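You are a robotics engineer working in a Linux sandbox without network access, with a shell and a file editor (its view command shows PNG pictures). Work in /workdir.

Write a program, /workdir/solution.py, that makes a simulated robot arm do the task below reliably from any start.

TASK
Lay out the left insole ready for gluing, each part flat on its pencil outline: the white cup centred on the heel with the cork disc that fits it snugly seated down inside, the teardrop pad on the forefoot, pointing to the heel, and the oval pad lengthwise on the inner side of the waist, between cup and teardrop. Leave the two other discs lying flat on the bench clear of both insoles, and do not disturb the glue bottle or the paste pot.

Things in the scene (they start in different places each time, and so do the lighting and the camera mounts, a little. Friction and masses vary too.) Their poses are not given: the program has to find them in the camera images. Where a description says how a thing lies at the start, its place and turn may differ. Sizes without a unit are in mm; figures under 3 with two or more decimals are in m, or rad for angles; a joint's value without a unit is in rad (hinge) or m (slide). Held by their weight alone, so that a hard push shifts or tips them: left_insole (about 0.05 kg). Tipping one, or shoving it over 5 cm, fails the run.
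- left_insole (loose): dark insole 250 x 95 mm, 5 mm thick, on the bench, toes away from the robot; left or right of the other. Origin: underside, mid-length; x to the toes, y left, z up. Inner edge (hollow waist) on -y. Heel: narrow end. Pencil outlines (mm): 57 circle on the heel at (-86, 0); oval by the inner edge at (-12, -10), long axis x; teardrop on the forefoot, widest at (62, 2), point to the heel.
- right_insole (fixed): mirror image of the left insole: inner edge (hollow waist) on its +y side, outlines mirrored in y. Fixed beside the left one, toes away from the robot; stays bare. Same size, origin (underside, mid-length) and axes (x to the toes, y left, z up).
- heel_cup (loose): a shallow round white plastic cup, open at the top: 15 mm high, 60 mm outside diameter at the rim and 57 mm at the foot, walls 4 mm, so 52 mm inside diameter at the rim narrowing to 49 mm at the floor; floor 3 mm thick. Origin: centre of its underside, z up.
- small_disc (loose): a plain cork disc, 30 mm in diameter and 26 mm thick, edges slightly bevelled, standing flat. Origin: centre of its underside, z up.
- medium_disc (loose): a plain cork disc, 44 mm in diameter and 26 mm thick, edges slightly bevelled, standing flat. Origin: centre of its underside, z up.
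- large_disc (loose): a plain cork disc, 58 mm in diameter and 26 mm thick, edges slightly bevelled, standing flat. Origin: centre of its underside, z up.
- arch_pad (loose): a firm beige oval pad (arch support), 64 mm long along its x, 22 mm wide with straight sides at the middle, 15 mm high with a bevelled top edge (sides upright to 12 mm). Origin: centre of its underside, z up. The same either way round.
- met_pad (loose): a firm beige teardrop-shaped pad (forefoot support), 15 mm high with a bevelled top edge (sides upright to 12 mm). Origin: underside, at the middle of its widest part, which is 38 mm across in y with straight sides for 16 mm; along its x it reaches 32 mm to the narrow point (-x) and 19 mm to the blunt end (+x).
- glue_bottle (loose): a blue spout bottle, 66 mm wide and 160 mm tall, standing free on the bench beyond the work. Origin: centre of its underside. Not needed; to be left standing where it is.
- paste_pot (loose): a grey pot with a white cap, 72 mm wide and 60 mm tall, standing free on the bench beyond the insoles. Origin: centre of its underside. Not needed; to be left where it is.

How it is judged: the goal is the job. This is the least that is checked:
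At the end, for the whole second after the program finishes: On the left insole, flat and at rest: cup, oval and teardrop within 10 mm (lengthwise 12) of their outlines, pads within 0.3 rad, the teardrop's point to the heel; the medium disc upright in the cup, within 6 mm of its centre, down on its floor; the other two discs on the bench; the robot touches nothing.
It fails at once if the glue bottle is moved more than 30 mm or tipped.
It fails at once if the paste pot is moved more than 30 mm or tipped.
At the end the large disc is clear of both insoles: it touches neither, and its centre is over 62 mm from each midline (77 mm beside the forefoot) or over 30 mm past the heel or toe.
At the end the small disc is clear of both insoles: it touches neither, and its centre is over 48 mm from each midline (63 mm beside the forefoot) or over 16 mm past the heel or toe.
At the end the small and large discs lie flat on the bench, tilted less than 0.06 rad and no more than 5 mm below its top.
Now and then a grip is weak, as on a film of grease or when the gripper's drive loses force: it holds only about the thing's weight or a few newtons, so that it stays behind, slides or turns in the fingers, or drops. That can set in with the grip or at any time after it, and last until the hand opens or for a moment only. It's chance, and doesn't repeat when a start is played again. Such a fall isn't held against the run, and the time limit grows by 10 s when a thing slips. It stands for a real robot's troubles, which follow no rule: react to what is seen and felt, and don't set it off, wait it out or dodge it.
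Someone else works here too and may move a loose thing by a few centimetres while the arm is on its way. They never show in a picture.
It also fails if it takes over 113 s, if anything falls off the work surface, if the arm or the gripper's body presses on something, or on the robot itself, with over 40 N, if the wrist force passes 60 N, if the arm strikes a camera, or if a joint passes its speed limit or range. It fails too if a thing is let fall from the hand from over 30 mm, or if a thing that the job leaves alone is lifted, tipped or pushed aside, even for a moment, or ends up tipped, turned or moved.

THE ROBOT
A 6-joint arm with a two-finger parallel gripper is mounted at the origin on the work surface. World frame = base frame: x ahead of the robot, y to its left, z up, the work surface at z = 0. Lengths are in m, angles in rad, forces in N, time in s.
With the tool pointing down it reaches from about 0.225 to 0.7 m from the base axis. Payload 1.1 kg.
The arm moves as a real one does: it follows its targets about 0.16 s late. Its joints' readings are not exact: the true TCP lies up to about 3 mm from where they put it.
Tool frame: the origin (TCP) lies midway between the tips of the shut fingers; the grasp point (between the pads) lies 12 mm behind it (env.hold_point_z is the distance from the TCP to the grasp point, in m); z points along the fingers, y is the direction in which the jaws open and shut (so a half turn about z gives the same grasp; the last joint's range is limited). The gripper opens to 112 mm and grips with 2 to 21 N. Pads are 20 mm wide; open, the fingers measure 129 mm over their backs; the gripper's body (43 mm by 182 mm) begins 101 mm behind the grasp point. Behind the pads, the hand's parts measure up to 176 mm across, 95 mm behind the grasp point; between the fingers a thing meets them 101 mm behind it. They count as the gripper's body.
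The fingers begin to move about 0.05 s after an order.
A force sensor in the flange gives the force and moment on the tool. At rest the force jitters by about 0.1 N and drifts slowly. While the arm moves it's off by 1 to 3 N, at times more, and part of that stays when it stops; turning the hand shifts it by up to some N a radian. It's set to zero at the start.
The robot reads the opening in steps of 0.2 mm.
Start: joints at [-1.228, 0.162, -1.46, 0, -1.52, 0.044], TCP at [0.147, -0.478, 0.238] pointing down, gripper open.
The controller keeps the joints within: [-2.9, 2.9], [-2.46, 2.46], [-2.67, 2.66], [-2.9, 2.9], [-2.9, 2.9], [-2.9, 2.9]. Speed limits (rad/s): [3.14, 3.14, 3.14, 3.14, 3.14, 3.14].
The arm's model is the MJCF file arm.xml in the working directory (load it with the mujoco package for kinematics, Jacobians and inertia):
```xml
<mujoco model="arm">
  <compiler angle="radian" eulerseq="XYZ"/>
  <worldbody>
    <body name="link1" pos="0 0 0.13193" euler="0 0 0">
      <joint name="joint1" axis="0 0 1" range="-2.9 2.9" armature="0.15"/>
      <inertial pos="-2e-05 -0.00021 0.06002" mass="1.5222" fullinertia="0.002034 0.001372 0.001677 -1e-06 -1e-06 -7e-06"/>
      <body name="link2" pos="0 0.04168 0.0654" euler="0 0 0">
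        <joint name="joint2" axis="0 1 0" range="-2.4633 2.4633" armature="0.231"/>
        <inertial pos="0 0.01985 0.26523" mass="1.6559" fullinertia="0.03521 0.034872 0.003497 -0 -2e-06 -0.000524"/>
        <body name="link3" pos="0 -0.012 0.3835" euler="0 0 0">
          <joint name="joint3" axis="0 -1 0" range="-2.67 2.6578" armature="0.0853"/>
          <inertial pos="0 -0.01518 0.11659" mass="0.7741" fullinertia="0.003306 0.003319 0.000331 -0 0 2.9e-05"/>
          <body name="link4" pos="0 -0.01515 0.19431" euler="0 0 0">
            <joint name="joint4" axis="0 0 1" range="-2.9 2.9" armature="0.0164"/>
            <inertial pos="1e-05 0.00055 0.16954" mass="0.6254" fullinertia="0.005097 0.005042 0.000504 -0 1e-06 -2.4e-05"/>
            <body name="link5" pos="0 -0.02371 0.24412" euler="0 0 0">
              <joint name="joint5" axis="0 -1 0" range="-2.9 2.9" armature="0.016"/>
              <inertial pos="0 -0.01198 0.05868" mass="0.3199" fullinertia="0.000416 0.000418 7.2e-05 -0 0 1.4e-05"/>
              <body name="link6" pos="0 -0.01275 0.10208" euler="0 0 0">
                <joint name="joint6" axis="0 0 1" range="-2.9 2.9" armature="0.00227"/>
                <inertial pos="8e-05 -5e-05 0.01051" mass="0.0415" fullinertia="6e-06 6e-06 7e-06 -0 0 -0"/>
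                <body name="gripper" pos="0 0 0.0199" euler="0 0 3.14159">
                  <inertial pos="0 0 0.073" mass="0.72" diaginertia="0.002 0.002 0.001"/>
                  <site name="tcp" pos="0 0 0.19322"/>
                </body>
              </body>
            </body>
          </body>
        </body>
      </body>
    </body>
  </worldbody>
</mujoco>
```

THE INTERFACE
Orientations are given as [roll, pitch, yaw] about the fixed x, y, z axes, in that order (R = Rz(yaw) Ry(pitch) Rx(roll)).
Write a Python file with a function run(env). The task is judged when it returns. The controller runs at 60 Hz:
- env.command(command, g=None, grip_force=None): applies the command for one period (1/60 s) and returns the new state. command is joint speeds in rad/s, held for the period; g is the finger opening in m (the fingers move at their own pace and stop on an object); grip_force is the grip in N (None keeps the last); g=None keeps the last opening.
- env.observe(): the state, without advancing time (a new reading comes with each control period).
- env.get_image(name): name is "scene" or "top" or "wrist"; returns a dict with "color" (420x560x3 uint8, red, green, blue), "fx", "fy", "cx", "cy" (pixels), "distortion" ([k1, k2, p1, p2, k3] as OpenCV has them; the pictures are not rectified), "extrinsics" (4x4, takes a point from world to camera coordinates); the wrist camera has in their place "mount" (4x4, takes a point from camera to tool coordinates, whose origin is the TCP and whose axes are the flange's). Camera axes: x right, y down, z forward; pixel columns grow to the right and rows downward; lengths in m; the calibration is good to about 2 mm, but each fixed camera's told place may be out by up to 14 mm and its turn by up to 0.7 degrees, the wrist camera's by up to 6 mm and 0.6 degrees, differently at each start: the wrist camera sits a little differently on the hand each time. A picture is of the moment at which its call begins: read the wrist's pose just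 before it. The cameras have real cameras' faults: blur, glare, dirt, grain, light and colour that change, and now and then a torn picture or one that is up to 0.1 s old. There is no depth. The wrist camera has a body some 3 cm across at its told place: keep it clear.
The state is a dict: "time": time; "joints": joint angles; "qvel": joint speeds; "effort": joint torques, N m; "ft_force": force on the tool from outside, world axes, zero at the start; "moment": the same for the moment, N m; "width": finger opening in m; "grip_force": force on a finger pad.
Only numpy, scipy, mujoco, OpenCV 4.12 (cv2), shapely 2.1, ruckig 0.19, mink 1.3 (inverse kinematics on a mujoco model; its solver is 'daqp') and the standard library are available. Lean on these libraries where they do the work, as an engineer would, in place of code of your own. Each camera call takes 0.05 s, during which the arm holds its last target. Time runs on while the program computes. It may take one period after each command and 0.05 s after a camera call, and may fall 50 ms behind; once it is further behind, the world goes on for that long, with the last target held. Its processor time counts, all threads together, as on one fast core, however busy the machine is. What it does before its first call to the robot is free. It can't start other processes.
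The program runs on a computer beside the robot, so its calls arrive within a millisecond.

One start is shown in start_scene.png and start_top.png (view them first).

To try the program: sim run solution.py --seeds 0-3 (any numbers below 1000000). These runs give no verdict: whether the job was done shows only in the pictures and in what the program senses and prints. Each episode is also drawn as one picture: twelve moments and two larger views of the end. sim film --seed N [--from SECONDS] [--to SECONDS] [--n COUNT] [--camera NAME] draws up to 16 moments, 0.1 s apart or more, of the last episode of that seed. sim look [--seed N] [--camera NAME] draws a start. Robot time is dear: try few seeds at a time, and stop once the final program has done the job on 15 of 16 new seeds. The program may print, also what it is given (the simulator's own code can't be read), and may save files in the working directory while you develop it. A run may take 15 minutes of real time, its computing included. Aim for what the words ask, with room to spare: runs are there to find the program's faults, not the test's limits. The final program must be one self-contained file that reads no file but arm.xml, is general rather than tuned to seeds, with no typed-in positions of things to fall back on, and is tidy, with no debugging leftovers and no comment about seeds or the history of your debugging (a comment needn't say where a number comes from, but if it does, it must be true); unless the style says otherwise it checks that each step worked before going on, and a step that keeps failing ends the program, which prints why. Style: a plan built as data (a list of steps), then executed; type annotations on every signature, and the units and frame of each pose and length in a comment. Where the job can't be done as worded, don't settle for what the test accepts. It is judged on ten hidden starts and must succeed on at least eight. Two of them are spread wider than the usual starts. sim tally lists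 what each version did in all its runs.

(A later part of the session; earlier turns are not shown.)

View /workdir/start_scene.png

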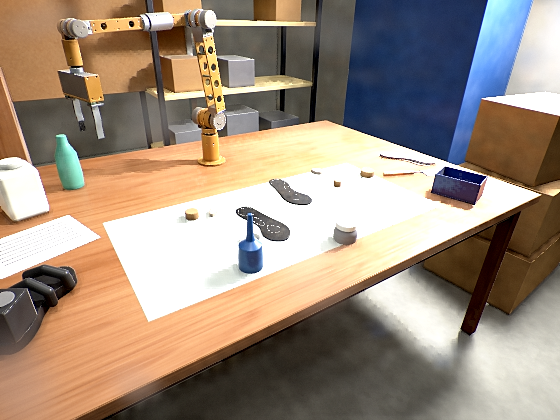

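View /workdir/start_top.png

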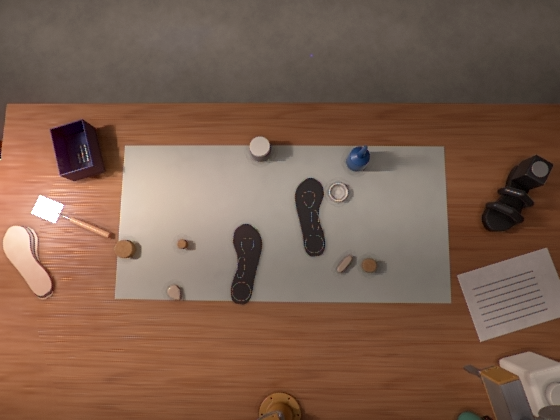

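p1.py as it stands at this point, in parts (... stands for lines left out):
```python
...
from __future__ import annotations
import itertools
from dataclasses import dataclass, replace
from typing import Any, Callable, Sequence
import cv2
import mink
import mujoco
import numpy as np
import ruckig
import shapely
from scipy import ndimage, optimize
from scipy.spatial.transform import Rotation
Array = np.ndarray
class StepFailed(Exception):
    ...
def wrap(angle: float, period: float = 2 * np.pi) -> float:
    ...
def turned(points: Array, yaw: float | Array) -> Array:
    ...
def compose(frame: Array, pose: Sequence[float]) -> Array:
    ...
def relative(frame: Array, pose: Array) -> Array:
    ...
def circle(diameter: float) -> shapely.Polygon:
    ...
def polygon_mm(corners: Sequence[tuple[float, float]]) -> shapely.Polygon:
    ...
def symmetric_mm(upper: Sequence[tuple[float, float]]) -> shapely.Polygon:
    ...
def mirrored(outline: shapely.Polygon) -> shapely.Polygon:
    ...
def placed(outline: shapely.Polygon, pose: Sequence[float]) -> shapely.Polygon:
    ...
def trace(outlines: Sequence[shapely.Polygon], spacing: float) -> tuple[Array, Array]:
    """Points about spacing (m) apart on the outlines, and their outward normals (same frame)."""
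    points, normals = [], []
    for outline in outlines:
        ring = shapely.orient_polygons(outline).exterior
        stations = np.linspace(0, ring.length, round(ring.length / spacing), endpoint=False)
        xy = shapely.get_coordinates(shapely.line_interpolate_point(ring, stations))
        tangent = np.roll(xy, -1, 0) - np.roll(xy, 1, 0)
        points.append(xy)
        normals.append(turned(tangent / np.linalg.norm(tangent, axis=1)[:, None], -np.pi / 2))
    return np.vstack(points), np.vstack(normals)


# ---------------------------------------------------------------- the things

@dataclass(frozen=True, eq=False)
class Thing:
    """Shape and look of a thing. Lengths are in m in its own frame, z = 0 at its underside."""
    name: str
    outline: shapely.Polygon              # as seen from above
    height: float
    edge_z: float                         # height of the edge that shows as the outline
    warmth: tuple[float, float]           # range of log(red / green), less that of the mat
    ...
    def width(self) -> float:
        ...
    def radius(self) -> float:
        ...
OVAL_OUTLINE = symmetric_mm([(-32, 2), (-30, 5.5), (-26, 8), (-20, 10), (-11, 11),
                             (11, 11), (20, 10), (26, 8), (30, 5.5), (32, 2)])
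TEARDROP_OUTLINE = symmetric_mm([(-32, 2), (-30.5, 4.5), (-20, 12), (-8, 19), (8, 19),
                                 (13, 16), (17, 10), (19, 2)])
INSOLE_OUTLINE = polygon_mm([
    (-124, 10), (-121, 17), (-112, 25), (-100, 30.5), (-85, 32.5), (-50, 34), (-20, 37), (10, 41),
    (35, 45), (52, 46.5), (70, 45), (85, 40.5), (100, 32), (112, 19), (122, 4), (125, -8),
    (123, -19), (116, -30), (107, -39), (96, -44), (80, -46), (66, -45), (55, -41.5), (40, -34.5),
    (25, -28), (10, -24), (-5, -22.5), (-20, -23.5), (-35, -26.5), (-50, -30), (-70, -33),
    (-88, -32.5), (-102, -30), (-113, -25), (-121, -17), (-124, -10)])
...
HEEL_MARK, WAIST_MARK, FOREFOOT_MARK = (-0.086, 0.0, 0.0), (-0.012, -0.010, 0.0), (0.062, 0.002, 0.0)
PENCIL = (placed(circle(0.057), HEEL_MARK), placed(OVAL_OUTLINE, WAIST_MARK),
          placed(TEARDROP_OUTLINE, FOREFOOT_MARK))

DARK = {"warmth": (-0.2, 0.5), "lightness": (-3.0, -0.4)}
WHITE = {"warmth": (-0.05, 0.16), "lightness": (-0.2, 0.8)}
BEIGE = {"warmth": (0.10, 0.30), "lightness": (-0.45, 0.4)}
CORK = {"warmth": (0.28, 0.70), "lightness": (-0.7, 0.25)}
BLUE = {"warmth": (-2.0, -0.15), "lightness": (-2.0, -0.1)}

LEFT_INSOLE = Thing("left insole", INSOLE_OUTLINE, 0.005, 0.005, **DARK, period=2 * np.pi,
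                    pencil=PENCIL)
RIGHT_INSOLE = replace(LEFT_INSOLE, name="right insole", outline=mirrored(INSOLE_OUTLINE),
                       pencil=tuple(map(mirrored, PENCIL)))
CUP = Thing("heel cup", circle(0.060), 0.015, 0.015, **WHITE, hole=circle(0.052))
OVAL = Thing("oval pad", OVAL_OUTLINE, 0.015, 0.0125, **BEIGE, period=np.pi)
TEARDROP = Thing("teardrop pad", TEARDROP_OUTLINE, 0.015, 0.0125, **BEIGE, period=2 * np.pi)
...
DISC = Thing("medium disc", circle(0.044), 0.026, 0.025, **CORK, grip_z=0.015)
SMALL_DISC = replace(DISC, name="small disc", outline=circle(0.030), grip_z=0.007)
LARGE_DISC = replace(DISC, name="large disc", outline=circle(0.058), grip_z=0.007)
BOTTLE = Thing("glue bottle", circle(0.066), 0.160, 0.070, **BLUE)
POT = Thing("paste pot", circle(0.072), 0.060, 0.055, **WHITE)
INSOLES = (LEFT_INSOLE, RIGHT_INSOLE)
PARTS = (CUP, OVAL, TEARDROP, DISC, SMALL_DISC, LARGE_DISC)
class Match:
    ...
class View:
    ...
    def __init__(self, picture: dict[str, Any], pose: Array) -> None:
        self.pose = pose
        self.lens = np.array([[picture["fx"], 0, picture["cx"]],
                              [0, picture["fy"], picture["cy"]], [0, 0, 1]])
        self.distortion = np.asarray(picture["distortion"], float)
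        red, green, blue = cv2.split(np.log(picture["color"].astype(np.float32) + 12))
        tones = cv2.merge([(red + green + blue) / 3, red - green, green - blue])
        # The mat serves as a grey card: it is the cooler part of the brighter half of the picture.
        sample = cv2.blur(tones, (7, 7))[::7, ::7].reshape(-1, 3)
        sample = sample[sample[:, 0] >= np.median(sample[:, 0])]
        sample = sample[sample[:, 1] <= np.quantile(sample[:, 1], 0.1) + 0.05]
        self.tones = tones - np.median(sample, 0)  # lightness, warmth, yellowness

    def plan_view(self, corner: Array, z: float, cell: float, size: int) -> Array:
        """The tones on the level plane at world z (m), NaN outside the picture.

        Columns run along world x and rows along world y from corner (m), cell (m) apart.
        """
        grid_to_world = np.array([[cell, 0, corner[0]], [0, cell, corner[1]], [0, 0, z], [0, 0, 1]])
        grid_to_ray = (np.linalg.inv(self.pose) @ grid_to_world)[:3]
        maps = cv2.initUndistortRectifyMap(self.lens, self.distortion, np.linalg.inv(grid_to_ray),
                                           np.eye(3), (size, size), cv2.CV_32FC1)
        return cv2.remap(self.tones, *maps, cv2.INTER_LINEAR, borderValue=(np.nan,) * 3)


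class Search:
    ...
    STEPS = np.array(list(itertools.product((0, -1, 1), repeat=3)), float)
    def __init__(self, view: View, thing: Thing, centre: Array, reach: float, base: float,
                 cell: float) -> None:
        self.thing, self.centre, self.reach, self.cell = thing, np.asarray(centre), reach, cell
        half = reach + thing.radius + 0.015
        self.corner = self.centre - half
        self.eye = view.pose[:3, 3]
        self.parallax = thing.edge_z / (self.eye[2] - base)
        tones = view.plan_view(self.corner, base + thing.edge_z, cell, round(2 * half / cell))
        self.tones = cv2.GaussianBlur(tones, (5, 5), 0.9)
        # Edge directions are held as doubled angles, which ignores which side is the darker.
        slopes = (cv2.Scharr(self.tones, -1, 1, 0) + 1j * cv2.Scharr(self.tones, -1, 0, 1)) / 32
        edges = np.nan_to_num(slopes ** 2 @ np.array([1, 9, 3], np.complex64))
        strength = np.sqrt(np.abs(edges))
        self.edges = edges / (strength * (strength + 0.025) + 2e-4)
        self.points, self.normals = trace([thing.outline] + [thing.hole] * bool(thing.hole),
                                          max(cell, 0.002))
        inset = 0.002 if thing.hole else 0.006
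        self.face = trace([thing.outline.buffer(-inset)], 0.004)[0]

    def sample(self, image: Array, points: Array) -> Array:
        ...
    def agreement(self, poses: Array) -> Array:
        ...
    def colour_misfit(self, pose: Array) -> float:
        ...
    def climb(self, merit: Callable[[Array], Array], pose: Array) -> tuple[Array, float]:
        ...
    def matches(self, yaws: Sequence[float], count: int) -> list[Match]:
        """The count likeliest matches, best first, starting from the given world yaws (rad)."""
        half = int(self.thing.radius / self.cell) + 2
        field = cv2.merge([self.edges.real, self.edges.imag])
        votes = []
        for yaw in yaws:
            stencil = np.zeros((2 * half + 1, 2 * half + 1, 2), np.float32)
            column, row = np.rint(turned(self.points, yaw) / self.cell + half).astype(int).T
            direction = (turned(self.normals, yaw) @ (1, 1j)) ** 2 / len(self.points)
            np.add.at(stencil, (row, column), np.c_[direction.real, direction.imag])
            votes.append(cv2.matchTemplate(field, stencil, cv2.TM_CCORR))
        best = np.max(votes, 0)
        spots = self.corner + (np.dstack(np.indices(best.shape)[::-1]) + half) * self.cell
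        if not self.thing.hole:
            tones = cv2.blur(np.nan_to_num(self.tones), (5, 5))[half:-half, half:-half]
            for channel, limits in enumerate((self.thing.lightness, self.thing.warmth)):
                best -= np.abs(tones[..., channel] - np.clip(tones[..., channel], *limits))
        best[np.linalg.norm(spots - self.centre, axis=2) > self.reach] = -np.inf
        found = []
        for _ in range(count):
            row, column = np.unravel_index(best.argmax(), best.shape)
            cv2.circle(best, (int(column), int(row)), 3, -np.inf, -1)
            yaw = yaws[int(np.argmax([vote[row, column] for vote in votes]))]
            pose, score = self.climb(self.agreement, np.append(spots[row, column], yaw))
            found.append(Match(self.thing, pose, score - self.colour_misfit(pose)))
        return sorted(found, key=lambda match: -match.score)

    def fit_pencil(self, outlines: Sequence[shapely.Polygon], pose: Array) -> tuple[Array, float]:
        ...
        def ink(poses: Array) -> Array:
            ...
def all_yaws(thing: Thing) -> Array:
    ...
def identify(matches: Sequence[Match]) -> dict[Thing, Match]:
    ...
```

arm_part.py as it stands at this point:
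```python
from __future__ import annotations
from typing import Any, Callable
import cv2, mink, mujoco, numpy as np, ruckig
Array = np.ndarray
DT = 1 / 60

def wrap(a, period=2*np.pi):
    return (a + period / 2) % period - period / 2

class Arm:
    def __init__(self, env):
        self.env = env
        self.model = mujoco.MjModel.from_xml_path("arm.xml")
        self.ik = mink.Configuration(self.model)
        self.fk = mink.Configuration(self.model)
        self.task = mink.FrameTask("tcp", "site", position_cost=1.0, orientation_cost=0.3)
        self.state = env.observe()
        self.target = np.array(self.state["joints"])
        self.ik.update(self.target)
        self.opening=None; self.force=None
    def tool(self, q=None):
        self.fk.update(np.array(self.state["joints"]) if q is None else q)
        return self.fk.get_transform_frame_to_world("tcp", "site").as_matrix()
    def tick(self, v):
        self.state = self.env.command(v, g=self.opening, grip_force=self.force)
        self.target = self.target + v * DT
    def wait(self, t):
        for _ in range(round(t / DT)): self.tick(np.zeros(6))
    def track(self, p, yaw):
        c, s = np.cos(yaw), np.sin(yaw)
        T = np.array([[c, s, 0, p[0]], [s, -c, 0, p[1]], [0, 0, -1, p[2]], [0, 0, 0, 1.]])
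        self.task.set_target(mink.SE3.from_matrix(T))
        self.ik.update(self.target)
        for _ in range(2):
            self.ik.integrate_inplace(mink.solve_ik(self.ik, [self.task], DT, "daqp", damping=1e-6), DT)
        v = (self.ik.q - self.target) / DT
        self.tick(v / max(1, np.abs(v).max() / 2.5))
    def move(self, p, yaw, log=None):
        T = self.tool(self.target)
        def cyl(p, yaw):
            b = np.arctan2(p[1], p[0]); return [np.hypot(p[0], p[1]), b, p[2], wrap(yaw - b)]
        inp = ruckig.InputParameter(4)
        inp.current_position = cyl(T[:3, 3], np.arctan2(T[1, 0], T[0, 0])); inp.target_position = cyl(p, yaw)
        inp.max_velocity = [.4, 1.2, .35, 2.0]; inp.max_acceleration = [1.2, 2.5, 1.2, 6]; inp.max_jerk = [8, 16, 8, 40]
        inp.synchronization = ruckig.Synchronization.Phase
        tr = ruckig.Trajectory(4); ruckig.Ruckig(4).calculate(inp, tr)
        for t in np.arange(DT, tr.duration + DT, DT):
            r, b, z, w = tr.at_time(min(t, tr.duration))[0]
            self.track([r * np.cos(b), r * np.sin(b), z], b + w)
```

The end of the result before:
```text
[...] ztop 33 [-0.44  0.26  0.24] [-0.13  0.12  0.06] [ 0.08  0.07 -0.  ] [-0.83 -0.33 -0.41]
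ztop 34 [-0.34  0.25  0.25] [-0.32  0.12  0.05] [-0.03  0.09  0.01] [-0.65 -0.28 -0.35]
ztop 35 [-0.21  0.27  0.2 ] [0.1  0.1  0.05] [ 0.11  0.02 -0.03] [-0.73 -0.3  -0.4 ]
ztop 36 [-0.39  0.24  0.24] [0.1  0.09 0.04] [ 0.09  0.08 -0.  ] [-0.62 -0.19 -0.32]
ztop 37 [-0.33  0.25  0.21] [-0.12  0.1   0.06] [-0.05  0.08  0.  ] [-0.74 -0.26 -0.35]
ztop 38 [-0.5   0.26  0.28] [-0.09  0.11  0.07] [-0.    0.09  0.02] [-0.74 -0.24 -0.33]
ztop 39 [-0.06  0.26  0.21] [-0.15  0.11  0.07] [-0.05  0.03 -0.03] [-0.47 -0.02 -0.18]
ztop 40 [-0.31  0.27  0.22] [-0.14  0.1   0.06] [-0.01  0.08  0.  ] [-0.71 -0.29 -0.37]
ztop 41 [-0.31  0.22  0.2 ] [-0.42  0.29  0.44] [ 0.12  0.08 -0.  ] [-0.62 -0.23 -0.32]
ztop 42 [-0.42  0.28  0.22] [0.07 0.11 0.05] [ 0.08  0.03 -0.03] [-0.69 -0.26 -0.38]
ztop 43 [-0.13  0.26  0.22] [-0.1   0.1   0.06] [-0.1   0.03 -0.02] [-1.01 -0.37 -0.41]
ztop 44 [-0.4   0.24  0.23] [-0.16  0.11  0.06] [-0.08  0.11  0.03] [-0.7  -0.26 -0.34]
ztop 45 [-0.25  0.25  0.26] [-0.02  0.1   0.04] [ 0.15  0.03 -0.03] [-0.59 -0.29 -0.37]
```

```bash
cd /workdir; python - <<'E'
s=open('p1.py').read()
def rep(a,b):
    global s
    assert a in s,a
    s=s.replace(a,b)
rep("log(red / green), less","log(red / blue), less")
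a=s.index('DARK = ');b=s.index('LEFT_INSOLE = ')
s=s[:a]+'''DARK = {"warmth": (-0.3, 0.4), "lightness": (-3.0, -0.3)}
WHITE = {"warmth": (-0.08, 0.09), "lightness": (-0.2, 0.8)}
BEIGE = {"warmth": (0.10, 0.25), "lightness": (-0.35, 0.4)}
CORK = {"warmth": (0.32, 0.65), "lightness": (-0.6, 0.25)}
BLUE = {"warmth": (-2.0, -0.25), "lightness": (-2.0, -0.2)}

'''+s[b:]
rep("red - green, green - blue])","red - blue])")
rep("reshape(-1, 3)\n        sample","reshape(-1, 2)\n        sample")
rep("np.quantile(sample[:, 1], 0.1) + 0.05","np.quantile(sample[:, 1], 0.2) + 0.08")
rep("# lightness, warmth, yellowness","# lightness and warmth")
rep("(np.nan,) * 3","(np.nan,) * 2")
rep("slopes ** 2 @ np.array([1, 9, 3], np.complex64)","slopes[..., 0] ** 2 + 5 * slopes[..., 1] ** 2")
rep("(int(column), int(row)), 3, -np.inf, -1)","(int(column), int(row)), max(3, half // 4), -np.inf, -1)")
open('p1.py','w').write(s)
E
cat > p2.py <<'E'

def fit_mount(mount: Array, sightings: Sequence[tuple[Array, Array, Array]],
              insole: Array) -> tuple[Array, Array, float]:
    """Correct the wrist camera's mount (4x4, camera to tool, m) from sightings of one insole.

    A sighting is the tool's pose (4x4, tool to world), a spot on the insole (x, y in its frame)
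    and where the uncorrected mount put that spot (world x, y). Returns the corrected mount, the
    insole's world flat pose and the largest disagreement that is left (m).
    """
    top = RIGHT_INSOLE.height
    rays = [(np.linalg.inv(tool @ mount) @ [*seen, top, 1])[:3] for tool, _, seen in sightings]

    def corrected(change: Array) -> Array:
        result = mount.copy()
        result[:3, 3] += change[:3]
        result[:3, :3] = Rotation.from_rotvec(change[3:6]).as_matrix() @ mount[:3, :3]
        return result

    def misses(unknowns: Array) -> Array:
        guess, result = corrected(unknowns), []
        for (tool, spot, _), ray in zip(sightings, rays):
            camera = tool @ guess
            direction = camera[:3, :3] @ ray
            hit = camera[:3, 3] + direction * (top - camera[2, 3]) / direction[2]
            result.append(hit[:2] - compose(unknowns[6:], [*spot, 0])[:2])
        return np.concatenate(result)

    spread = np.repeat([0.004, 0.007], 3)  # expected error of the told mount (m, rad)
    unknowns = optimize.least_squares(lambda x: np.append(misses(x) / 0.0004, x[:6] / spread),
                                      np.append(np.zeros(6), insole), x_scale=0.01).x
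    return corrected(unknowns), unknowns[6:], float(np.abs(misses(unknowns)).max())


# ---------------------------------------------------------------- the arm

DT = 1 / 60
REACH = (0.23, 0.76)   # distance of the TCP from the base axis (m), close above the bench
MAX_TWIST = 2.84       # hand yaw either side of the TCP's bearing (rad), within the last joint's range
GRIP_FORCE = 15.0


def to_polar(hand: Array) -> Array:
    """A hand pose as (distance from the base axis, bearing, z, yaw from the bearing); m and rad."""
    bearing = np.arctan2(hand[1], hand[0])
    return np.array([np.hypot(hand[0], hand[1]), bearing, hand[2], wrap(hand[3] - bearing)])


def from_polar(polar: Sequence[float]) -> Array:
    """The hand pose (world; m, rad) for the coordinates that to_polar gives."""
    distance, bearing, z, twist = polar
    return np.array([distance * np.cos(bearing), distance * np.sin(bearing), z, bearing + twist])


def reachable(hand: Array) -> bool:
    """Whether the arm can take a hand pose (world; m, rad)."""
    distance, _, _, twist = to_polar(hand)
    return bool(REACH[0] <= distance <= REACH[1] and abs(twist) <= MAX_TWIST)


def at_height(hand: Array, z: float) -> Array:
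    """The same hand pose at world height z (m)."""
    return np.array([hand[0], hand[1], z, hand[3]])


class Arm:
    """Moves the downward-pointing hand and works the jaws."""

    def __init__(self, env: Any) -> None:
        self.kinematics = mink.Configuration(mujoco.MjModel.from_xml_path("arm.xml"))
        self.task = mink.FrameTask("tcp", "site", position_cost=1.0, orientation_cost=0.3)
        self.env = env
        self.state = env.observe()
        self.opening = float(self.state["width"])     # ordered finger opening (m)
        self.target = np.array(self.state["joints"])  # the controller's joint target (rad)

    def tool(self, joints: Array) -> Array:
        """The tool's pose (4x4, tool to world, m) at the given joint angles (rad)."""
        self.kinematics.update(joints)
        return self.kinematics.get_transform_frame_to_world("tcp", "site").as_matrix()

    def hand(self, measured: bool = False) -> Array:
        """The ordered or the measured hand pose (world; m, rad)."""
        tool = self.tool(self.state["joints"] if measured else self.target)
        return np.append(tool[:3, 3], np.arctan2(tool[1, 0], tool[0, 0]))

    def tick(self, speeds: Array) -> None:
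        """Apply joint speeds (rad/s) for one period."""
        self.state = self.env.command(speeds, g=self.opening, grip_force=GRIP_FORCE)
        self.target = self.target + speeds * DT

    def wait(self, seconds: float) -> None:
        """Hold still."""
        for _ in range(round(seconds / DT)):
            self.tick(np.zeros(6))

    def adopt_rest_pose(self) -> None:
        """Take the joint angles as the controller's target; valid after a long rest."""
        self.wait(0.1)
        self.target = np.array(self.state["joints"])

    def step_to(self, hand: Array) -> None:
        """Order a nearby hand pose (world; m, rad) for the next period."""
        rotation = mink.SO3.from_rpy_radians(np.pi, 0.0, hand[3])
        self.task.set_target(mink.SE3.from_rotation_and_translation(rotation, hand[:3]))
        self.kinematics.update(self.target)
        speeds = mink.solve_ik(self.kinematics, [self.task], DT, "daqp", damping=1e-6)
        self.tick(speeds / max(1.0, np.abs(speeds).max() / 2.6))

    def move(self, goal: Array, force_limit: float = 15.0) -> None:
        """Go to a hand pose (world; m, rad); fail if the upward force rises by force_limit (N)."""
        order = ruckig.InputParameter(4)
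        order.current_position, order.target_position = to_polar(self.hand()), to_polar(goal)
        order.max_velocity = [0.4, 1.0, 0.3, 2.3]
        order.max_acceleration = [1.2, 2.4, 1.2, 8.0]
        order.max_jerk = [10.0, 18.0, 10.0, 60.0]
        order.synchronization = ruckig.Synchronization.Phase
        path = ruckig.Trajectory(4)
        ruckig.Ruckig(4).calculate(order, path)
        rest = self.state["ft_force"][2]
        for time in np.arange(DT, path.duration + 2 * DT, DT):
            self.step_to(from_polar(path.at_time(min(time, path.duration))[0]))
            if self.state["ft_force"][2] - rest > force_limit:
                self.back_off(0.004)
                raise StepFailed("the hand ran into something")

    def back_off(self, rise: float) -> None:
        """Call the target back to rise (m) above where the hand is now."""
        goal = self.hand(measured=True) + (0, 0, rise, 0)
        for _ in range(4):
            self.step_to(goal)

    def touch_down(self, lowest: float) -> float:
        """Lower slowly until contact, at most to world height lowest; returns the TCP's z (m)."""
        hand, forces = self.hand(), []
        for _ in range(15):
            self.wait(DT)
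            forces.append(self.state["ft_force"][2])
        rest = min(np.median(forces[-5:]), np.median(forces[:5]) + 2.0)
        for _ in range(240):
            z = self.hand(measured=True)[2]
            if self.state["ft_force"][2] - rest > 2.5 or z <= lowest:
                break
            hand[2] = max(hand[2] - 0.014 * DT, lowest - 0.003)
            self.step_to(hand)
        for _ in range(2):
            self.step_to(at_height(hand, z))
        return float(z)

    def open(self, opening: float) -> None:
        """Set the jaws to an opening (m) and wait for them."""
        self.opening = opening
        for _ in range(70):
            if abs(self.state["width"] - opening) < 0.002:
                return
            self.wait(DT)
        raise StepFailed("the jaws are blocked")

    def close(self) -> None:
        """Shut the jaws and wait until they stop."""
        self.opening = 0.0
        self.wait(0.2)
        for _ in range(10):
            before = self.state["width"]
            self.wait(0.12)
            if before - self.state["width"] < 0.0005:
                return


# ---------------------------------------------------------------- the bench

CAMERA_AHEAD = 0.077  # of the TCP, along the tool's x (m)
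CUP_FLOOR = 0.003     # height of the cup's floor over its underside (m)
GRIP_GAPS = (0.010, 0.007, 0.004)  # room between each open finger and the part (m), best first
RELEASE_GAP = 0.006   # the same on letting go (m)


def hand_layers(opening: float, load: Thing | None) -> list[tuple[shapely.Polygon, float]]:
    """The hand at an opening (m): outlines (m, hand frame), each from a height (m) over the TCP up."""
    def slab(half_x: float, half_y: float) -> shapely.Polygon:
        return shapely.box(-half_x, -half_y, half_x, half_y)

    layers = [(slab(0.011, opening / 2 + 0.010), 0.0), (slab(0.014, opening / 2 + 0.022), 0.030),
              (slab(0.020, opening / 2 + 0.034), 0.065), (slab(0.022, 0.091), 0.105),
              (placed(slab(0.050, 0.020), (CAMERA_AHEAD - 0.030, 0, 0)), 0.150)]
    return layers + ([(load.outline, -load.grip_z)] if load else [])


class Bench:
    """Where the things were last seen, and what room that leaves the hand."""

    def __init__(self) -> None:
        self.poses: dict[Thing, Array] = {}  # world flat poses (m, m, rad)

    def footprint(self, thing: Thing) -> shapely.Polygon:
        """The thing's outline in the world (m)."""
        return placed(thing.outline, self.poses[thing])

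    def ground(self, area: shapely.Geometry) -> float:
        """World height (m) of the bench or insole under an area (world, m)."""
        return max([insole.height for insole in INSOLES if self.footprint(insole).intersects(area)],
                   default=0.0)

    def base(self, thing: Thing, pose: Array | None = None) -> float:
        """World height (m) of the thing's underside where it is, or at a world flat pose."""
        if thing not in PARTS:
            return 0.0
        spot = (self.poses[thing] if pose is None else pose)[:2]
        if thing is DISC and np.linalg.norm(spot - self.poses[CUP][:2]) < 0.008:
            return self.base(CUP) + CUP_FLOOR
        return self.ground(shapely.Point(spot))

    def travel_height(self, load: Thing | None) -> float:
        """The least world height (m) of the TCP at which hand and load pass over all parts."""
        tops = [self.base(part) + part.height for part in PARTS if part in self.poses and part is not load]
        return max(tops, default=0.0) + 0.011 + (load.grip_z if load else 0.0)

    def clearance(self, hands: Sequence[Array], opening: float, things: Sequence[Thing],
                  load: Thing | None = None) -> float:
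        """Least level distance (m) from the things to the hand, over hand poses (world; m, rad)."""
        solids = []  # world outline and the world height of its top (m)
        for thing in things:
            if thing is BOTTLE:  # a wide body under a slim spout
                solids += [(self.footprint(thing), 0.100),
                           (placed(circle(0.030), self.poses[thing]), thing.height)]
            elif thing in self.poses:
                solids.append((self.footprint(thing), self.base(thing) + thing.height))
        least = np.inf
        for layer, rise in hand_layers(opening, load):
            for hand in hands:
                near = [outline for outline, top in solids if hand[2] + rise < top + 0.006]
                if near:
                    least = min(least, shapely.distance(placed(layer, hand[[0, 1, 3]]), near).min())
        return float(least)

    def room(self, hand: Array, opening: float, part: Thing) -> float:
        """Room around a hand pose (world; m, rad) at the part: 0 if it collides, 1 if ample."""
        others = [other for other in PARTS if other is not part and not self.nested(part, other)]
        return min(1.0, self.clearance([hand], opening, others) / 0.008,
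                   self.clearance([hand], opening, (BOTTLE, POT)) / 0.025)

    def nested(self, part: Thing, other: Thing) -> bool:
        """Whether the two are the cup and the disc that lies in or on it."""
        return ({part, other} == {CUP, DISC}
                and np.linalg.norm(self.poses[CUP][:2] - self.poses[DISC][:2]) < CUP.radius)

    def route(self, start: Array, goal: Array, opening: float, load: Thing | None) -> list[Array]:
        """Hand poses (world; m, rad) that lead from start to goal clear of the bottle and the pot."""
        def clearance(stops: list[Array]) -> float:
            hands = [from_polar(polar) for a, b in itertools.pairwise([start, *stops])
                     for polar in np.linspace(to_polar(a), to_polar(b), 16)]
            return self.clearance(hands, opening, (BOTTLE, POT), load)

        def drawn_in(polar: Array, distance: float) -> Array:
            return from_polar([min(polar[0], distance), *polar[1:]])

        first, last = to_polar(start), to_polar(goal)
        inside = min(np.linalg.norm(self.poses[thing][:2]) for thing in (BOTTLE, POT)) - 0.15
        above = BOTTLE.height + 0.05
        options = [[goal], [drawn_in((first + last) / 2, inside), goal],
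                   [drawn_in(first, inside), drawn_in(last, inside), goal],
                   [at_height(start, above), at_height(goal, above), goal]]
        needed = min(0.025, 0.8 * self.clearance([start, goal], opening, (BOTTLE, POT), load))
        for stops in options:
            if clearance(stops) > needed:
                return stops
        raise StepFailed("the glue bottle or the paste pot is in the way")

    def clear_of_insoles(self, disc: Thing) -> bool:
        """Whether a spare disc lies clear of both insoles."""
        for insole in INSOLES:
            x, y, _ = relative(self.poses[insole], self.poses[disc])  # m, insole frame
            half_width = 0.048 if x > 0.025 else 0.033
            if abs(y) < half_width + disc.radius and abs(x) < 0.126 + disc.radius:
                return False
        return True

    def free_spot(self, part: Thing) -> Array:
        """The nearest world flat pose (m, m, rad) where the part lies well away from the rest."""
        others = shapely.union_all([self.footprint(thing).buffer(0.06 if thing in (BOTTLE, POT) else 0)
                                    for thing in self.poses if thing is not part])
        for distance, heading in itertools.product(np.arange(0.02, 0.3, 0.02), np.arange(0, 6.2, 0.4)):
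            pose = self.poses[part] + np.append(turned((distance, 0), heading), 0)
            if (0.35 < np.linalg.norm(pose[:2]) < 0.65
                    and others.distance(shapely.Point(pose[:2])) > part.radius + 0.035):
                return pose
        raise StepFailed(f"there is no free spot for the {part.name}")


# ---------------------------------------------------------------- the job

CONVINCING = 0.45   # the least score of a match that is believed
CLOSE_UP_Z = 0.075  # world height of the TCP for a close look (m)
ATTEMPTS = 4


@dataclass(frozen=True)
class Placement:
    """Where a part belongs."""
    part: Thing
    support: Thing
    pose: tuple[float, float, float]  # m, m, rad in the support's frame
    tolerance: float = 0.005          # m; a part that is farther out is laid again
    turn_tolerance: float = 0.15      # rad


class Job:
    """The robot's skills. Each of them checks its result and raises StepFailed if it is wrong."""

    def __init__(self, env: Any) -> None:
        self.env = env
        self.arm = Arm(env)
        self.bench = Bench()
        self.mount = np.array(env.get_image("wrist")["mount"])  # 4x4, camera to tool (m)
        self.load: Thing | None = None  # the part in the hand
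        self.load_depth = 0.0           # of its underside below the TCP (m)

    # Looking

    def snapshot(self, camera: str) -> View:
        """The median of three pictures taken at rest, which drops torn ones and calms the grain."""
        self.arm.wait(0.33)
        pictures, joints = [], []
        for _ in range(3):
            joints.append(self.env.observe()["joints"])
            pictures.append(self.env.get_image(camera))
        a, b, c = (picture["color"] for picture in pictures)
        median = np.maximum(np.minimum(a, b), np.minimum(np.maximum(a, b), c))
        pose = (self.arm.tool(joints[1]) @ self.mount if camera == "wrist"
                else np.linalg.inv(pictures[0]["extrinsics"]))
        return View({**pictures[0], "color": median}, pose)

    def look_at(self, spot: Array, z: float, yaw: float) -> View:
        """A wrist view from as nearly over spot (world, m) as the hand gets at z (m) and yaw (rad)."""
        for height, share in itertools.product((z, z + 0.045, 0.2), (1.0, 0.7, 0.4, 0.0)):
            hand = np.array([*(spot[:2] - turned((share * CAMERA_AHEAD, 0), yaw)), height, yaw])
            distance, bearing, _, twist = to_polar(hand)
            hand[3] = bearing + np.clip(twist, -MAX_TWIST, MAX_TWIST)
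            if (REACH[0] < distance < REACH[1] - 0.03 and
                    self.bench.clearance([hand], self.jaw_span(), (BOTTLE, POT), self.load) > 0.02):
                self.travel(hand)
                return self.snapshot("wrist")
        raise StepFailed("there is no room to take a look")

    def refresh(self, view: View, parts: Sequence[Thing]) -> set[Thing]:
        """Seek parts around their last poses, record what is found and return the ones seen."""
        poses = self.bench.poses
        memory = [Match(part, poses[part], CONVINCING) for part in PARTS if part in poses]
        matches = [match for part in parts for match in
                   Search(view, part, poses[part][:2], 0.06, self.bench.base(part), 0.001)
                   .matches(all_yaws(part), 2)]
        seen = {part: match.pose for part, match in identify(memory + matches).items()
                if match.score > CONVINCING}
        poses.update(seen)
        return set(seen)

    def parts_near(self, spot: Array, distance: float) -> list[Thing]:
        """The parts last seen within distance (m) of spot (world, m)."""
        return [part for part in PARTS if part in self.bench.poses
                and np.linalg.norm(self.bench.poses[part][:2] - spot[:2]) < distance]

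    def find_big_things(self) -> None:
        """Find both insoles, the bottle and the pot with the top camera."""
        view = self.snapshot("top")
        ahead = np.array([0.6, 0.0])  # middle of the searched area (world, m)
        things = (*INSOLES, BOTTLE, POT)
        found = identify([match for thing in (*things, CUP) for match in
                          Search(view, thing, ahead, 0.5, 0.0, 0.0035).matches(all_yaws(thing), 3)])
        for thing in things:
            if thing not in found or found[thing].score < (0.65 if thing in INSOLES else 0.2):
                raise StepFailed(f"the {thing.name} is not to be seen")
            self.bench.poses[thing] = found[thing].pose
        self.arm.adopt_rest_pose()

    def find_parts(self) -> None:
        """Sweep the wrist camera over the arm's reach and find the loose parts."""
        bearings = np.linspace(-0.78, 0.78, 4) * (1 if self.arm.hand()[1] < 0 else -1)
        self.arm.opening = 0.11
        matches = []
        for bearing in bearings:
            self.travel(from_polar([0.58, bearing, 0.30, 0.0]))
            view, centre = self.snapshot("wrist"), turned((0.52, 0), bearing)
            matches += [match for part in PARTS for match in
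                        Search(view, part, centre, 0.27, 0.0, 0.0022).matches(all_yaws(part), 2)]
        found = {part: match.pose for part, match in identify(matches).items() if match.score > 0.4}
        self.bench.poses.update(found)
        for part in (TEARDROP, OVAL, CUP, DISC):
            if part not in found:
                raise StepFailed(f"the {part.name} is not to be seen lying flat")

    def calibrate(self) -> None:
        """Correct the wrist camera's mount by viewing the right insole's pencil lines three ways."""
        poses, sightings = self.bench.poses, []
        rough = poses[RIGHT_INSOLE]
        # Each view: the spot under the camera (insole x, m), the TCP's height (m), its turn (rad).
        for x, z, turn in ((0.0, CLOSE_UP_Z, np.pi / 2), (0.04, 0.18, 0.0), (0.0, CLOSE_UP_Z, -np.pi / 2)):
            view = self.look_at(compose(rough, (x, 0, 0)), z, rough[2] + turn)
            pose = self.match_insole(view, RIGHT_INSOLE)
            search = Search(view, RIGHT_INSOLE, pose[:2], 0.0, 0.0, 0.0008)
            for outline in RIGHT_INSOLE.pencil:
                fitted, share = search.fit_pencil([outline], pose)
                spot = shapely.get_coordinates(outline.centroid)[0]
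                if share > 0.6:
                    sightings.append((view.pose @ np.linalg.inv(self.mount), spot,
                                      compose(fitted, [*spot, 0])[:2]))
        if len(sightings) < 7:
            raise StepFailed("too few pencil outlines show on the right insole")
        mount, pose, miss = fit_mount(self.mount, sightings, rough)
        if miss > 0.0025:
            raise StepFailed(f"the views disagree by {1000 * miss:.1f} mm")
        self.mount, poses[RIGHT_INSOLE] = mount, pose
        for thing in (LEFT_INSOLE, BOTTLE, POT):  # these share the top camera's error
            poses[thing] = poses[thing] + np.append(pose[:2] - rough[:2], 0)

    def match_insole(self, view: View, insole: Thing) -> Array:
        """The world flat pose (m, m, rad) of an insole, by its edge, near where it last was."""
        last = self.bench.poses[insole]
        match = Search(view, insole, last[:2], 0.06, 0.0, 0.002).matches(
            last[2] + np.linspace(-0.48, 0.48, 25), 2)[0]
        if match.score < CONVINCING:
            raise StepFailed(f"the {insole.name} is not where it was")
        return match.pose

    def inspect(self) -> set[Thing]:
        """View the whole left insole, record its pose and return the parts seen on and beside it."""
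        poses = self.bench.poses
        bearing = np.arctan2(poses[LEFT_INSOLE][1], poses[LEFT_INSOLE][0])
        twist = to_polar(self.arm.hand())[3]
        yaw = min(poses[LEFT_INSOLE][2] + np.array([-np.pi / 2, np.pi / 2]),
                  key=lambda yaw: abs(wrap(yaw - bearing) - twist))
        view = self.look_at(poses[LEFT_INSOLE][:2] - turned((0.02, 0), yaw), 0.12, yaw)
        poses[LEFT_INSOLE] = self.match_insole(view, LEFT_INSOLE)
        near = [part for part in self.parts_near(poses[LEFT_INSOLE], 0.14) if part is not self.load]
        return self.refresh(view, near)

    # Handling

    def jaw_span(self) -> float:
        """The larger of the ordered and the present finger opening (m)."""
        return max(self.arm.opening, self.arm.state["width"])

    def rise(self) -> None:
        """Go straight up until hand and load are over all parts."""
        hand, height = self.arm.hand(), self.bench.travel_height(self.load)
        if hand[2] < height - 0.002:
            self.arm.move(at_height(hand, height))

    def travel(self, goal: Array) -> None:
        """Go to a hand pose (world; m, rad) over the parts and around the bottle and the pot."""
        self.rise()
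        for stop in self.bench.route(self.arm.hand(), goal, self.jaw_span(), self.load):
            self.arm.move(stop, watch=self.check_load)

    def check_load(self) -> None:
        """Fail if the jaws have lost the part, which is then to be sought under the hand."""
        part = self.load
        if part and self.arm.state["width"] < part.width - 0.008:
            self.bench.poses[part] = self.arm.hand(measured=True)[[0, 1, 3]]
            self.load = None
            self.arm.opening = part.width + 2 * GRIP_GAPS[0]
            raise StepFailed(f"the {part.name} slipped out of the hand")

    def choose_grip(self, part: Thing, pose: Array, gaps: Sequence[float],
                    then: Array | None = None) -> tuple[Array, float]:
        """The best hand pose (world; m, rad) and opening (m) around the part at a world flat pose.

        The finger gaps (m) are tried in order. A grip that also reaches the world flat pose then
        is preferred.
        """
        now = to_polar(self.arm.hand())[3]
        z = self.bench.base(part, pose) + part.grip_z
        turns = (0.0, np.pi) if part.period else np.arange(0, 2 * np.pi, np.pi / 12)
        options = []
        for turn in turns:
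            hand = np.array([pose[0], pose[1], z, pose[2] + turn])
            if not reachable(hand):
                continue
            twist = to_polar(hand)[3]
            effort = 0.02 * abs(twist - now) + 0.03 * abs(twist)
            if part.period and then is not None:
                final = to_polar(np.array([then[0], then[1], z, then[2] + turn]))[3]
                if part.period > np.pi:
                    effort += 0.02 * abs(final - twist) + 0.03 * abs(final) + 0.5 * (abs(final) > MAX_TWIST)
            for gap in gaps:
                opening = part.width + 2 * gap
                fingers = placed(hand_layers(opening, None)[0][0], hand[[0, 1, 3]])
                raised = at_height(hand, max(z, self.bench.ground(fingers) + 0.003))
                room = self.bench.room(raised, opening, part)
                if room > 0:
                    options.append((room + 30 * gap - effort - 60 * (raised[2] - z), raised, opening))
                if room == 1:
                    break
        if not options:
            raise StepFailed(f"there is no room for the fingers around the {part.name}")
        return max(options, key=lambda option: option[0])[1:]

    def locate(self, part: Thing, goal: Array) -> None:
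        """Take a close look at the part, turned ready to carry it to goal (world flat pose)."""
        poses = self.bench.poses
        for widen in (lambda: None, lambda: self.look_around(part), self.find_parts):
            widen()
            try:
                hand, self.arm.opening = self.choose_grip(part, poses[part], GRIP_GAPS, goal)
            except StepFailed:  # the close look may yet show that there is room
                hand = self.arm.hand()
            view = self.look_at(poses[part], CLOSE_UP_Z, hand[3])
            if part in self.refresh(view, self.parts_near(poses[part], 0.14)):
                return
        raise StepFailed(f"the {part.name} does not show from close by")

    def look_around(self, part: Thing) -> None:
        """Seek a part from higher up, in a wider circle about its last pose."""
        last = self.bench.poses[part]
        self.arm.opening = 0.11
        view = self.look_at(last, 0.26, self.arm.hand()[3])
        found = identify([match for other in PARTS for match in
                          Search(view, other, last[:2], 0.2, 0.0, 0.002).matches(all_yaws(other), 2)])
        if part in found and found[part].score > 0.4:
            self.bench.poses[part] = found[part].pose

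    def pick(self, part: Thing, goal: Array) -> None:
        """Take up the part with a grip that suits its goal (world flat pose; m, m, rad)."""
        poses = self.bench.poses
        self.locate(part, goal)
        for _ in range(ATTEMPTS):  # hover and look again until the part stays under the hand
            aimed = poses[part]
            hand, self.arm.opening = self.choose_grip(part, aimed, GRIP_GAPS, goal)
            self.travel(at_height(hand, self.bench.travel_height(None) + 0.004))
            if part not in self.refresh(self.snapshot("wrist"), [part]):
                self.locate(part, goal)
            if self.agrees(part, aimed, 0.003, 0.1):
                break
        else:
            raise StepFailed(f"the {part.name} does not keep still")
        self.arm.open(self.arm.opening)
        self.arm.move(hand, force_limit=6.0, pace=0.3)
        self.arm.wait(0.15)
        self.arm.close()
        width = self.arm.state["width"]
        if abs(width - part.width) > 0.004:
            self.arm.open(min(max(width, part.width) + 2 * RELEASE_GAP, 0.11))
            raise StepFailed(f"the jaws closed to {1000 * width:.0f} mm on the {part.name}")
        self.load, self.load_depth = part, self.arm.hand(measured=True)[2] - self.bench.base(part)
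        self.rise()

    def grip_offset(self, view: View) -> Array | None:
        """The load's pose (m, m, rad) under the hand, in the frame of the hand's x, y and yaw."""
        hand = self.arm.hand(measured=True)
        self.check_load()
        turns = (0.0, np.pi) if self.load.period > np.pi else (0.0,)
        match = Search(view, self.load, hand[:2], 0.02, hand[2] - self.load_depth, 0.0008).matches(
            hand[3] + np.array(turns), 2)[0]
        offset = relative(hand[[0, 1, 3]], match.pose)
        return offset if match.score > 0.3 and abs(offset[1]) < 0.003 else None

    def hand_for(self, goal: Array, offset: Array) -> Array:
        """The hand pose (world; m, rad) that sets the load, held at offset, on a world flat pose.

        Where the wrist cannot turn far enough, it comes as near as it can.
        """
        part = self.load
        if part.period:
            bearing = np.arctan2(goal[1], goal[0])
            twist = wrap(goal[2] - offset[2] - bearing, part.period)
            yaw = bearing + np.clip(twist, -MAX_TWIST, MAX_TWIST)
        else:
            yaw = self.choose_grip(part, np.append(goal[:2], self.arm.hand()[3]), (RELEASE_GAP,))[0][3]
        return np.array([*(goal[:2] - turned(offset[:2], yaw)),
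                         self.bench.base(part, goal) + self.load_depth, yaw])

    def set_down(self, goal: Array, offset: Array, seat: float = 0.0) -> bool:
        """Lower the load, held at offset, onto a world flat pose and let go there.

        A load that is to sink seat (m) into a hollow is kept in the hand, and False returned, if
        it stops short.
        """
        part, hand = self.load, self.hand_for(goal, offset)
        if self.bench.clearance([hand], part.width + 2 * RELEASE_GAP, (BOTTLE, POT)) <= 0:
            raise StepFailed("the glue bottle or the paste pot is in the way")
        self.travel(at_height(hand, self.bench.travel_height(part)))
        self.arm.move(at_height(hand, hand[2] + seat + 0.005), pace=0.4, watch=self.check_load)
        stop = self.arm.touch_down(hand[2] - 0.006)
        self.check_load()
        if seat and stop > hand[2] + seat / 2:
            return False
        self.load, self.bench.poses[part] = None, goal
        self.arm.open(part.width + 2 * RELEASE_GAP)
        self.rise()
        return True

    # Laying out

    def goal(self, placement: Placement) -> Array:
        """The world flat pose (m, m, rad) at which the part belongs."""
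        return compose(self.bench.poses[placement.support], placement.pose)

    def agrees(self, part: Thing, pose: Array, distance: float, turn: float) -> bool:
        """Whether the part was last seen within distance (m) and turn (rad) of a world flat pose."""
        error = relative(pose, self.bench.poses[part])
        return bool(np.linalg.norm(error[:2]) < distance
                    and (not part.period or abs(wrap(error[2], part.period)) < turn))

    def in_place(self, placement: Placement) -> bool:
        """Whether the part was last seen where it belongs."""
        return self.agrees(placement.part, self.goal(placement), placement.tolerance,
                           placement.turn_tolerance)

    def sight_goal(self, view: View, placement: Placement) -> Array | None:
        """The world flat pose (m, m, rad) of the placement's pencil outline or cup, if it shows."""
        support = placement.support
        if support in PARTS:
            return self.goal(placement) if self.refresh(view, [support]) else None
        outline = next(line for line in support.pencil if line.contains(shapely.Point(placement.pose[:2])))
        last = self.bench.poses[support]
        pose, share = Search(view, support, last[:2], 0.0, 0.0, 0.001).fit_pencil([outline], last)
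        return compose(pose, placement.pose) if share > 0.6 else None

    def lay(self, placement: Placement) -> None:
        """Put a part where it belongs and see that it lies there."""
        part = placement.part
        self.pick(part, self.goal(placement))
        offset = self.centred_offset()
        seat = CUP.height - CUP_FLOOR if placement.support is CUP else 0.0
        for _ in range(2):
            goal = self.goal(placement)
            view = self.look_at(goal, self.bench.travel_height(part), self.hand_for(goal, offset)[3])
            seen, goal = self.grip_offset(view), self.sight_goal(view, placement)
            offset = offset if seen is None else seen
            if goal is None:
                if placement.support not in self.inspect() | {LEFT_INSOLE}:
                    raise StepFailed(f"the {placement.support.name} is not where it was")
                goal = self.goal(placement)
            if self.set_down(goal, offset, seat):
                break
        else:
            raise StepFailed(f"the {part.name} does not go down into the {placement.support.name}")
        if part not in self.inspect() or not self.in_place(placement):
            raise StepFailed(f"the {part.name} does not lie in its place")

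    def centred_offset(self) -> Array:
        """The offset (m, m, rad; as grip_offset) of a part just gripped at its middle."""
        turn = wrap(self.bench.poses[self.load][2] - self.arm.hand()[3])
        return np.array([0.0, 0.0, np.pi * round(turn / np.pi)])

    def put_aside(self) -> None:
        """Set whatever is in the hand down on a free spot of the bench."""
        if self.load:
            self.bench.poses[self.load] = self.arm.hand()[[0, 1, 3]]
            self.set_down(self.bench.free_spot(self.load), np.zeros(3))

    def keep_clear(self, disc: Thing) -> None:
        """See that a spare disc is clear of the insoles, and move it only if it is not."""
        if disc not in self.bench.poses:
            print(f"The {disc.name} was not seen, so its place is unchecked.")
            return
        if self.bench.clear_of_insoles(disc):
            return
        self.locate(disc, self.bench.poses[disc])
        if not self.bench.clear_of_insoles(disc):
            self.pick(disc, self.bench.poses[disc])
            self.put_aside()
            self.locate(disc, self.bench.poses[disc])
        if not self.bench.clear_of_insoles(disc):
            raise StepFailed(f"the {disc.name} is still beside an insole")

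    def review(self, *placements: Placement) -> None:
        """Look over the finished insole and lay again whatever has left its place."""
        seen = self.inspect()
        for placement in placements:
            if placement.part not in seen or not self.in_place(placement):
                self.lay(placement)
                raise StepFailed(f"the {placement.part.name} had to be laid again")


# ---------------------------------------------------------------- the plan

@dataclass(frozen=True)
class Step:
    """One step of the plan: a skill of Job and what it is given."""
    title: str
    skill: Callable[..., None]
    arguments: tuple[Any, ...] = ()


LAYOUT = (Placement(TEARDROP, LEFT_INSOLE, FOREFOOT_MARK),
          Placement(OVAL, LEFT_INSOLE, WAIST_MARK),
          Placement(CUP, LEFT_INSOLE, HEEL_MARK),
          Placement(DISC, CUP, (0.0, 0.0, 0.0), tolerance=0.004))

PLAN = [
    Step("find the insoles, the bottle and the pot", Job.find_big_things),
    Step("find the loose parts", Job.find_parts),
    Step("calibrate the wrist camera", Job.calibrate),
    *(Step(f"keep the {disc.name} clear", Job.keep_clear, (disc,)) for disc in (SMALL_DISC, LARGE_DISC)),
    *(Step(f"lay the {placement.part.name}", Job.lay, (placement,)) for placement in LAYOUT),
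    Step("review the layout", Job.review, LAYOUT),
]


def execute(job: Job, step: Step) -> bool:
    """Carry out a step, starting over with an empty hand when it fails; True once it has worked."""
    for _ in range(ATTEMPTS):
        try:
            job.put_aside()
            step.skill(job, *step.arguments)
            return True
        except StepFailed as failure:
            print(f"Could not {step.title} at {job.arm.state['time']:.0f} s: {failure}.")
    return False


def run(env: Any) -> None:
    """Execute the plan."""
    cv2.setNumThreads(1)
    job = Job(env)
    for step in PLAN:
        if not execute(job, step):
            print(f"Giving up: {ATTEMPTS} attempts to {step.title} failed, for the reasons above.")
            return
    print("The left insole is laid out.")
E
python - <<'E'
s=open('/workdir/p2.py').read()
a=s.index('    def move(self');b=s.index('    def touch_down')
s=s[:a]+'''    def move(self, goal: Array, force_limit: float = 15.0, pace: float = 1.0,
             watch: Callable[[], None] = lambda: None) -> None:
        """Go to a hand pose (world; m, rad) at the given share of full speed.

        Fails if the upward force rises by force_limit (N) or if watch, called every period, fails.
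        """
        order, now = ruckig.InputParameter(4), ruckig.OutputParameter(4)
        order.current_position, order.target_position = to_polar(self.hand()), to_polar(goal)
        order.max_velocity = pace * np.array([0.4, 1.0, 0.3, 2.3])
        order.max_acceleration = pace * np.array([1.2, 2.4, 1.2, 8.0])
        order.max_jerk = [10.0, 18.0, 10.0, 60.0]
        order.synchronization = ruckig.Synchronization.Phase
        generator, rest = ruckig.Ruckig(4, DT), self.state["ft_force"][2]

        def advance() -> bool:
            under_way = generator.update(order, now) == ruckig.Result.Working
            now.pass_to_input(order)
            self.step_to(from_polar(now.new_position))
            return under_way

        while advance():
            if self.state["ft_force"][2] - rest > force_limit:
                retreat = self.hand(measured=True) + (0, 0, 0.004, 0)
                for _ in range(15):
                    self.step_to(retreat)
                raise StepFailed("the hand ran into something")
            try:
                watch()
            except StepFailed:
                order.control_interface = ruckig.ControlInterface.Velocity  # brake smoothly
                while advance():
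                    pass
                raise

'''+s[b:]
open('/workdir/solution.py','w').write(open('/workdir/p1.py').read()+s)
E
cat > dbg_tail.py <<'E'

# ---- development instrumentation
import pickle,time as _t
np.set_printoptions(precision=4,suppress=True,linewidth=200)
_L=[];_J=[None]
def _now(): return '%6.1f'%_J[0].arm.state['time']
_vi=View.__init__
def _v(self,p,pose):
    _vi(self,p,pose); self.rec=dict(p,extrinsics=np.linalg.inv(pose),t=_J[0].arm.state['time'],ms=[]); _L.append(self.rec)
View.__init__=_v
_si=Search.__init__
def _s(self,view,thing,centre,reach,base,cell): _si(self,view,thing,centre,reach,base,cell); self.rec=view.rec; self.base=base
Search.__init__=_s
_sm=Search.matches
def _m(self,y,c):
    r=_sm(self,y,c); self.rec['ms'].append((self.thing.name,r[0].pose,r[0].score,self.base)); return r
Search.matches=_m
_ji=Job.__init__
def _j(self,env): _J[0]=self; _ji(self,env)
Job.__init__=_j
def _wrapm(cls,n,f):
    o=getattr(cls,n)
    def w(self,*a,**k):
        r=o(self,*a,**k); print(_now(),n,f(self,a,r)); return r
    setattr(cls,n,w)
def _sc(): return ' '.join('%s:%.2f'%(m[0][:3],m[2]) for m in _L[-1]['ms'])
def _mm(p): return None if p is None else '(%.1f %.1f %.2f)'%(p[0]*1e3,p[1]*1e3,p[2])
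_wrapm(Job,'refresh',lambda s,a,r:(_sc(),[_mm(s.bench.poses[p]) for p in a[1]]))
_wrapm(Job,'grip_offset',lambda s,a,r:(_sc(),_mm(r),round(s.arm.state['grip_force'],1)))
_wrapm(Job,'sight_goal',lambda s,a,r:None if r is None else _mm(relative(s.goal(a[1]),r)))
_wrapm(Job,'inspect',lambda s,a,r:[(p.part.name[:4],_mm(relative(s.goal(p),s.bench.poses[p.part]))) for p in LAYOUT if p.part in r])
_wrapm(Arm,'close',lambda s,a,r:(round(s.state['width'],4),round(s.state['grip_force'],1),(s.hand(True)-s.hand())*1e3))
_wrapm(Arm,'touch_down',lambda s,a,r:('dz %.1f'%((r-a[0]-.006)*1e3),(s.hand(True)-s.hand())*1e3))
_fm=fit_mount
def fit_mount(m,s,i):
    r=_fm(m,s,i); print(_now(),'mount',len(s),(r[0]-m)[:3,3]*1e3,np.degrees(Rotation.from_matrix(r[0][:3,:3]@m[:3,:3].T).as_rotvec()),_mm(r[1]-i),'miss %.2f'%(r[2]*1e3)); return r
_run=run
def run(env):
    try: _run(env)
    finally:
        n='data/r_%d.pkl'%(_t.time()*1000%1e8); pickle.dump(_L,open(n,'wb')); print('LOG',n)
E
cat > show.py <<'E'
import sys,pickle,dv
from solution import *
TH={t.name:t for t in (*PARTS,*INSOLES,BOTTLE,POT)}
L=pickle.load(open(sys.argv[1],'rb')); t0,t1=(map(float,sys.argv[2:4]) if len(sys.argv)>2 else (0,999)); out=[]
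for d in L:
    if not t0<=d['t']<=t1: continue
    I=d['color'].copy()
    for n,p,s,b in d['ms']:
        if s<.25: continue
        P=shapely.get_coordinates(placed(TH[n].outline,p)); uv=dv.proj(d,np.c_[P,np.full(len(P),b+TH[n].edge_z)])
        cv2.polylines(I,[np.int32(uv*16)],True,(255,0,0),1,cv2.LINE_AA,4); cv2.putText(I,n[:3]+'%.2f'%s,tuple(np.int32(uv.max(0)).tolist()),0,.55,(0,0,255),2)
    cv2.putText(I,'%.1f'%d['t'],(5,25),0,.8,(255,255,0),2); out.append(I)
w=5 if len(out)>12 else 3
while len(out)%w: out.append(out[0]*0)
M=np.vstack([np.hstack(out[k:k+w]) for k in range(0,len(out),w)]); f=min(1,2000/M.shape[1])
cv2.imwrite('m.png',cv2.resize(M,None,fx=f,fy=f,interpolation=cv2.INTER_AREA)[...,::-1])
E
cat solution.py dbg_tail.py > dev.py; time sim run dev.py --seeds 0
```

```text
seed 0: ran (95.62 s, 11.51 s of it while the program computed)
  peaks (forces smoothed over 0.04 s; joint_speed as a share of its limit): {'wrist_N': 3.27, 'joint_speed': 0.73}
  printed:
      14.6 mount 9 [ 2.5488 -0.1968  2.0592] [-0.1243  0.1242 -0.0133] (-7.6 2.1 0.02) miss 0.14
      16.4 refresh ('tea:0.78', ['(556.7 -443.6 5.36)'])
      17.5 refresh ('tea:0.72', ['(555.8 -443.9 5.36)'])
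      19.0 close (0.0371, 15.0, array([ 1.748 , -2.2275,  5.5022,  1.0325]))
      21.4 grip_offset ('tea:0.72', '(-3.4 -0.7 0.04)', 15.0)
      21.4 sight_goal (-2.8 -1.4 -0.00)
      23.9 touch_down ('dz -0.1', array([ 3.4971,  0.0032,  0.0102, -3.4819]))
      26.1 refresh ('lef:0.86 ova:0.60 tea:0.89', ['(655.0 281.7 1.45)', '(708.0 144.7 6.04)'])
      26.1 inspect [('tear', '(3.8 2.0 -0.08)'), ('oval', '(3.0 140.4 1.62)')]
      27.3 refresh ('ova:0.77', ['(655.2 281.6 1.46)'])
      28.2 refresh ('ova:0.72', ['(654.6 281.5 1.46)'])
      29.7 close (0.0212, 15.0, array([2.8878, 0.2581, 5.5098, 0.4758]))
      31.7 grip_offset ('ova:0.39', None, 15.0)
      31.7 sight_goal (-0.5 0.3 0.01)
      34.2 touch_down ('dz -0.1', array([ 3.4694,  0.1911, -0.0376,  2.4566]))
      36.3 refresh ('lef:0.85 ova:0.89 tea:0.89', ['(632.9 144.3 2.98)', '(707.7 144.9 6.04)'])
      36.3 inspect [('tear', '(4.2 2.2 -0.08)'), ('oval', '(4.5 1.7 3.14)')]
      38.1 refresh ('hee:0.42 med:0.88', ['(564.5 -258.9 0.00)', '(567.9 -265.5 0.00)'])
      41.3 refresh ('hee:0.42 med:0.88', ['(564.5 -258.9 0.00)', '(567.9 -265.5 0.00)'])
      51.7 refresh ('hee:0.40 med:0.88', ['(566.2 -263.3 0.00)', '(567.8 -265.6 0.00)'])
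    Could not lay the heel cup at 52 s: the heel cup does not show from close by.
      52.2 refresh ('hee:0.40 med:0.88', ['(566.2 -263.3 0.00)', '(567.8 -265.6 0.00)'])
      55.4 refresh ('hee:0.39 med:0.88', ['(566.2 -263.3 0.00)', '(567.8 -265.6 0.00)'])
      65.9 refresh ('hee:0.41 med:0.88', ['(565.6 -263.3 0.00)', '(567.8 -265.6 0.00)'])
    Could not lay the heel cup at 66 s: the heel cup does not show from close by.
      66.4 refresh ('hee:0.40 med:0.88', ['(565.6 -263.3 0.00)', '(567.8 -265.6 0.00)'])
      69.6 refresh ('hee:0.40 med:0.88', ['(565.6 -263.3 0.00)', '(567.8 -265.6 0.00)'])
      80.1 refresh ('hee:0.40 med:0.88', ['(565.6 -263.3 0.00)', '(567.8 -265.6 0.00)'])
    Could not lay the heel cup at 80 s: the heel cup does not show from close by.
      80.6 refresh ('hee:0.40 med:0.88', ['(565.6 -263.3 0.00)', '(567.8 -265.6 0.00)'])
      83.7 refresh ('hee:0.40 med:0.88', ['(565.6 -263.3 0.00)', '(567.8 -265.6 0.00)'])
      94.2 refresh ('hee:0.40 med:0.88', ['(565.6 -263.3 0.00)', '(567.8 -265.6 0.00)'])
    Could not lay the heel cup at 94 s: the heel cup does not show from close by.
    Giving up: 4 attempts to lay the heel cup failed, for the reasons above.
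    LOG data/r_15864981.pkl
seed 0 drawn, picture: /workdir/pics/film_6_0.png
1 run

real	1m56.334s
user	0m0.040s
sys	0m0.000s
```

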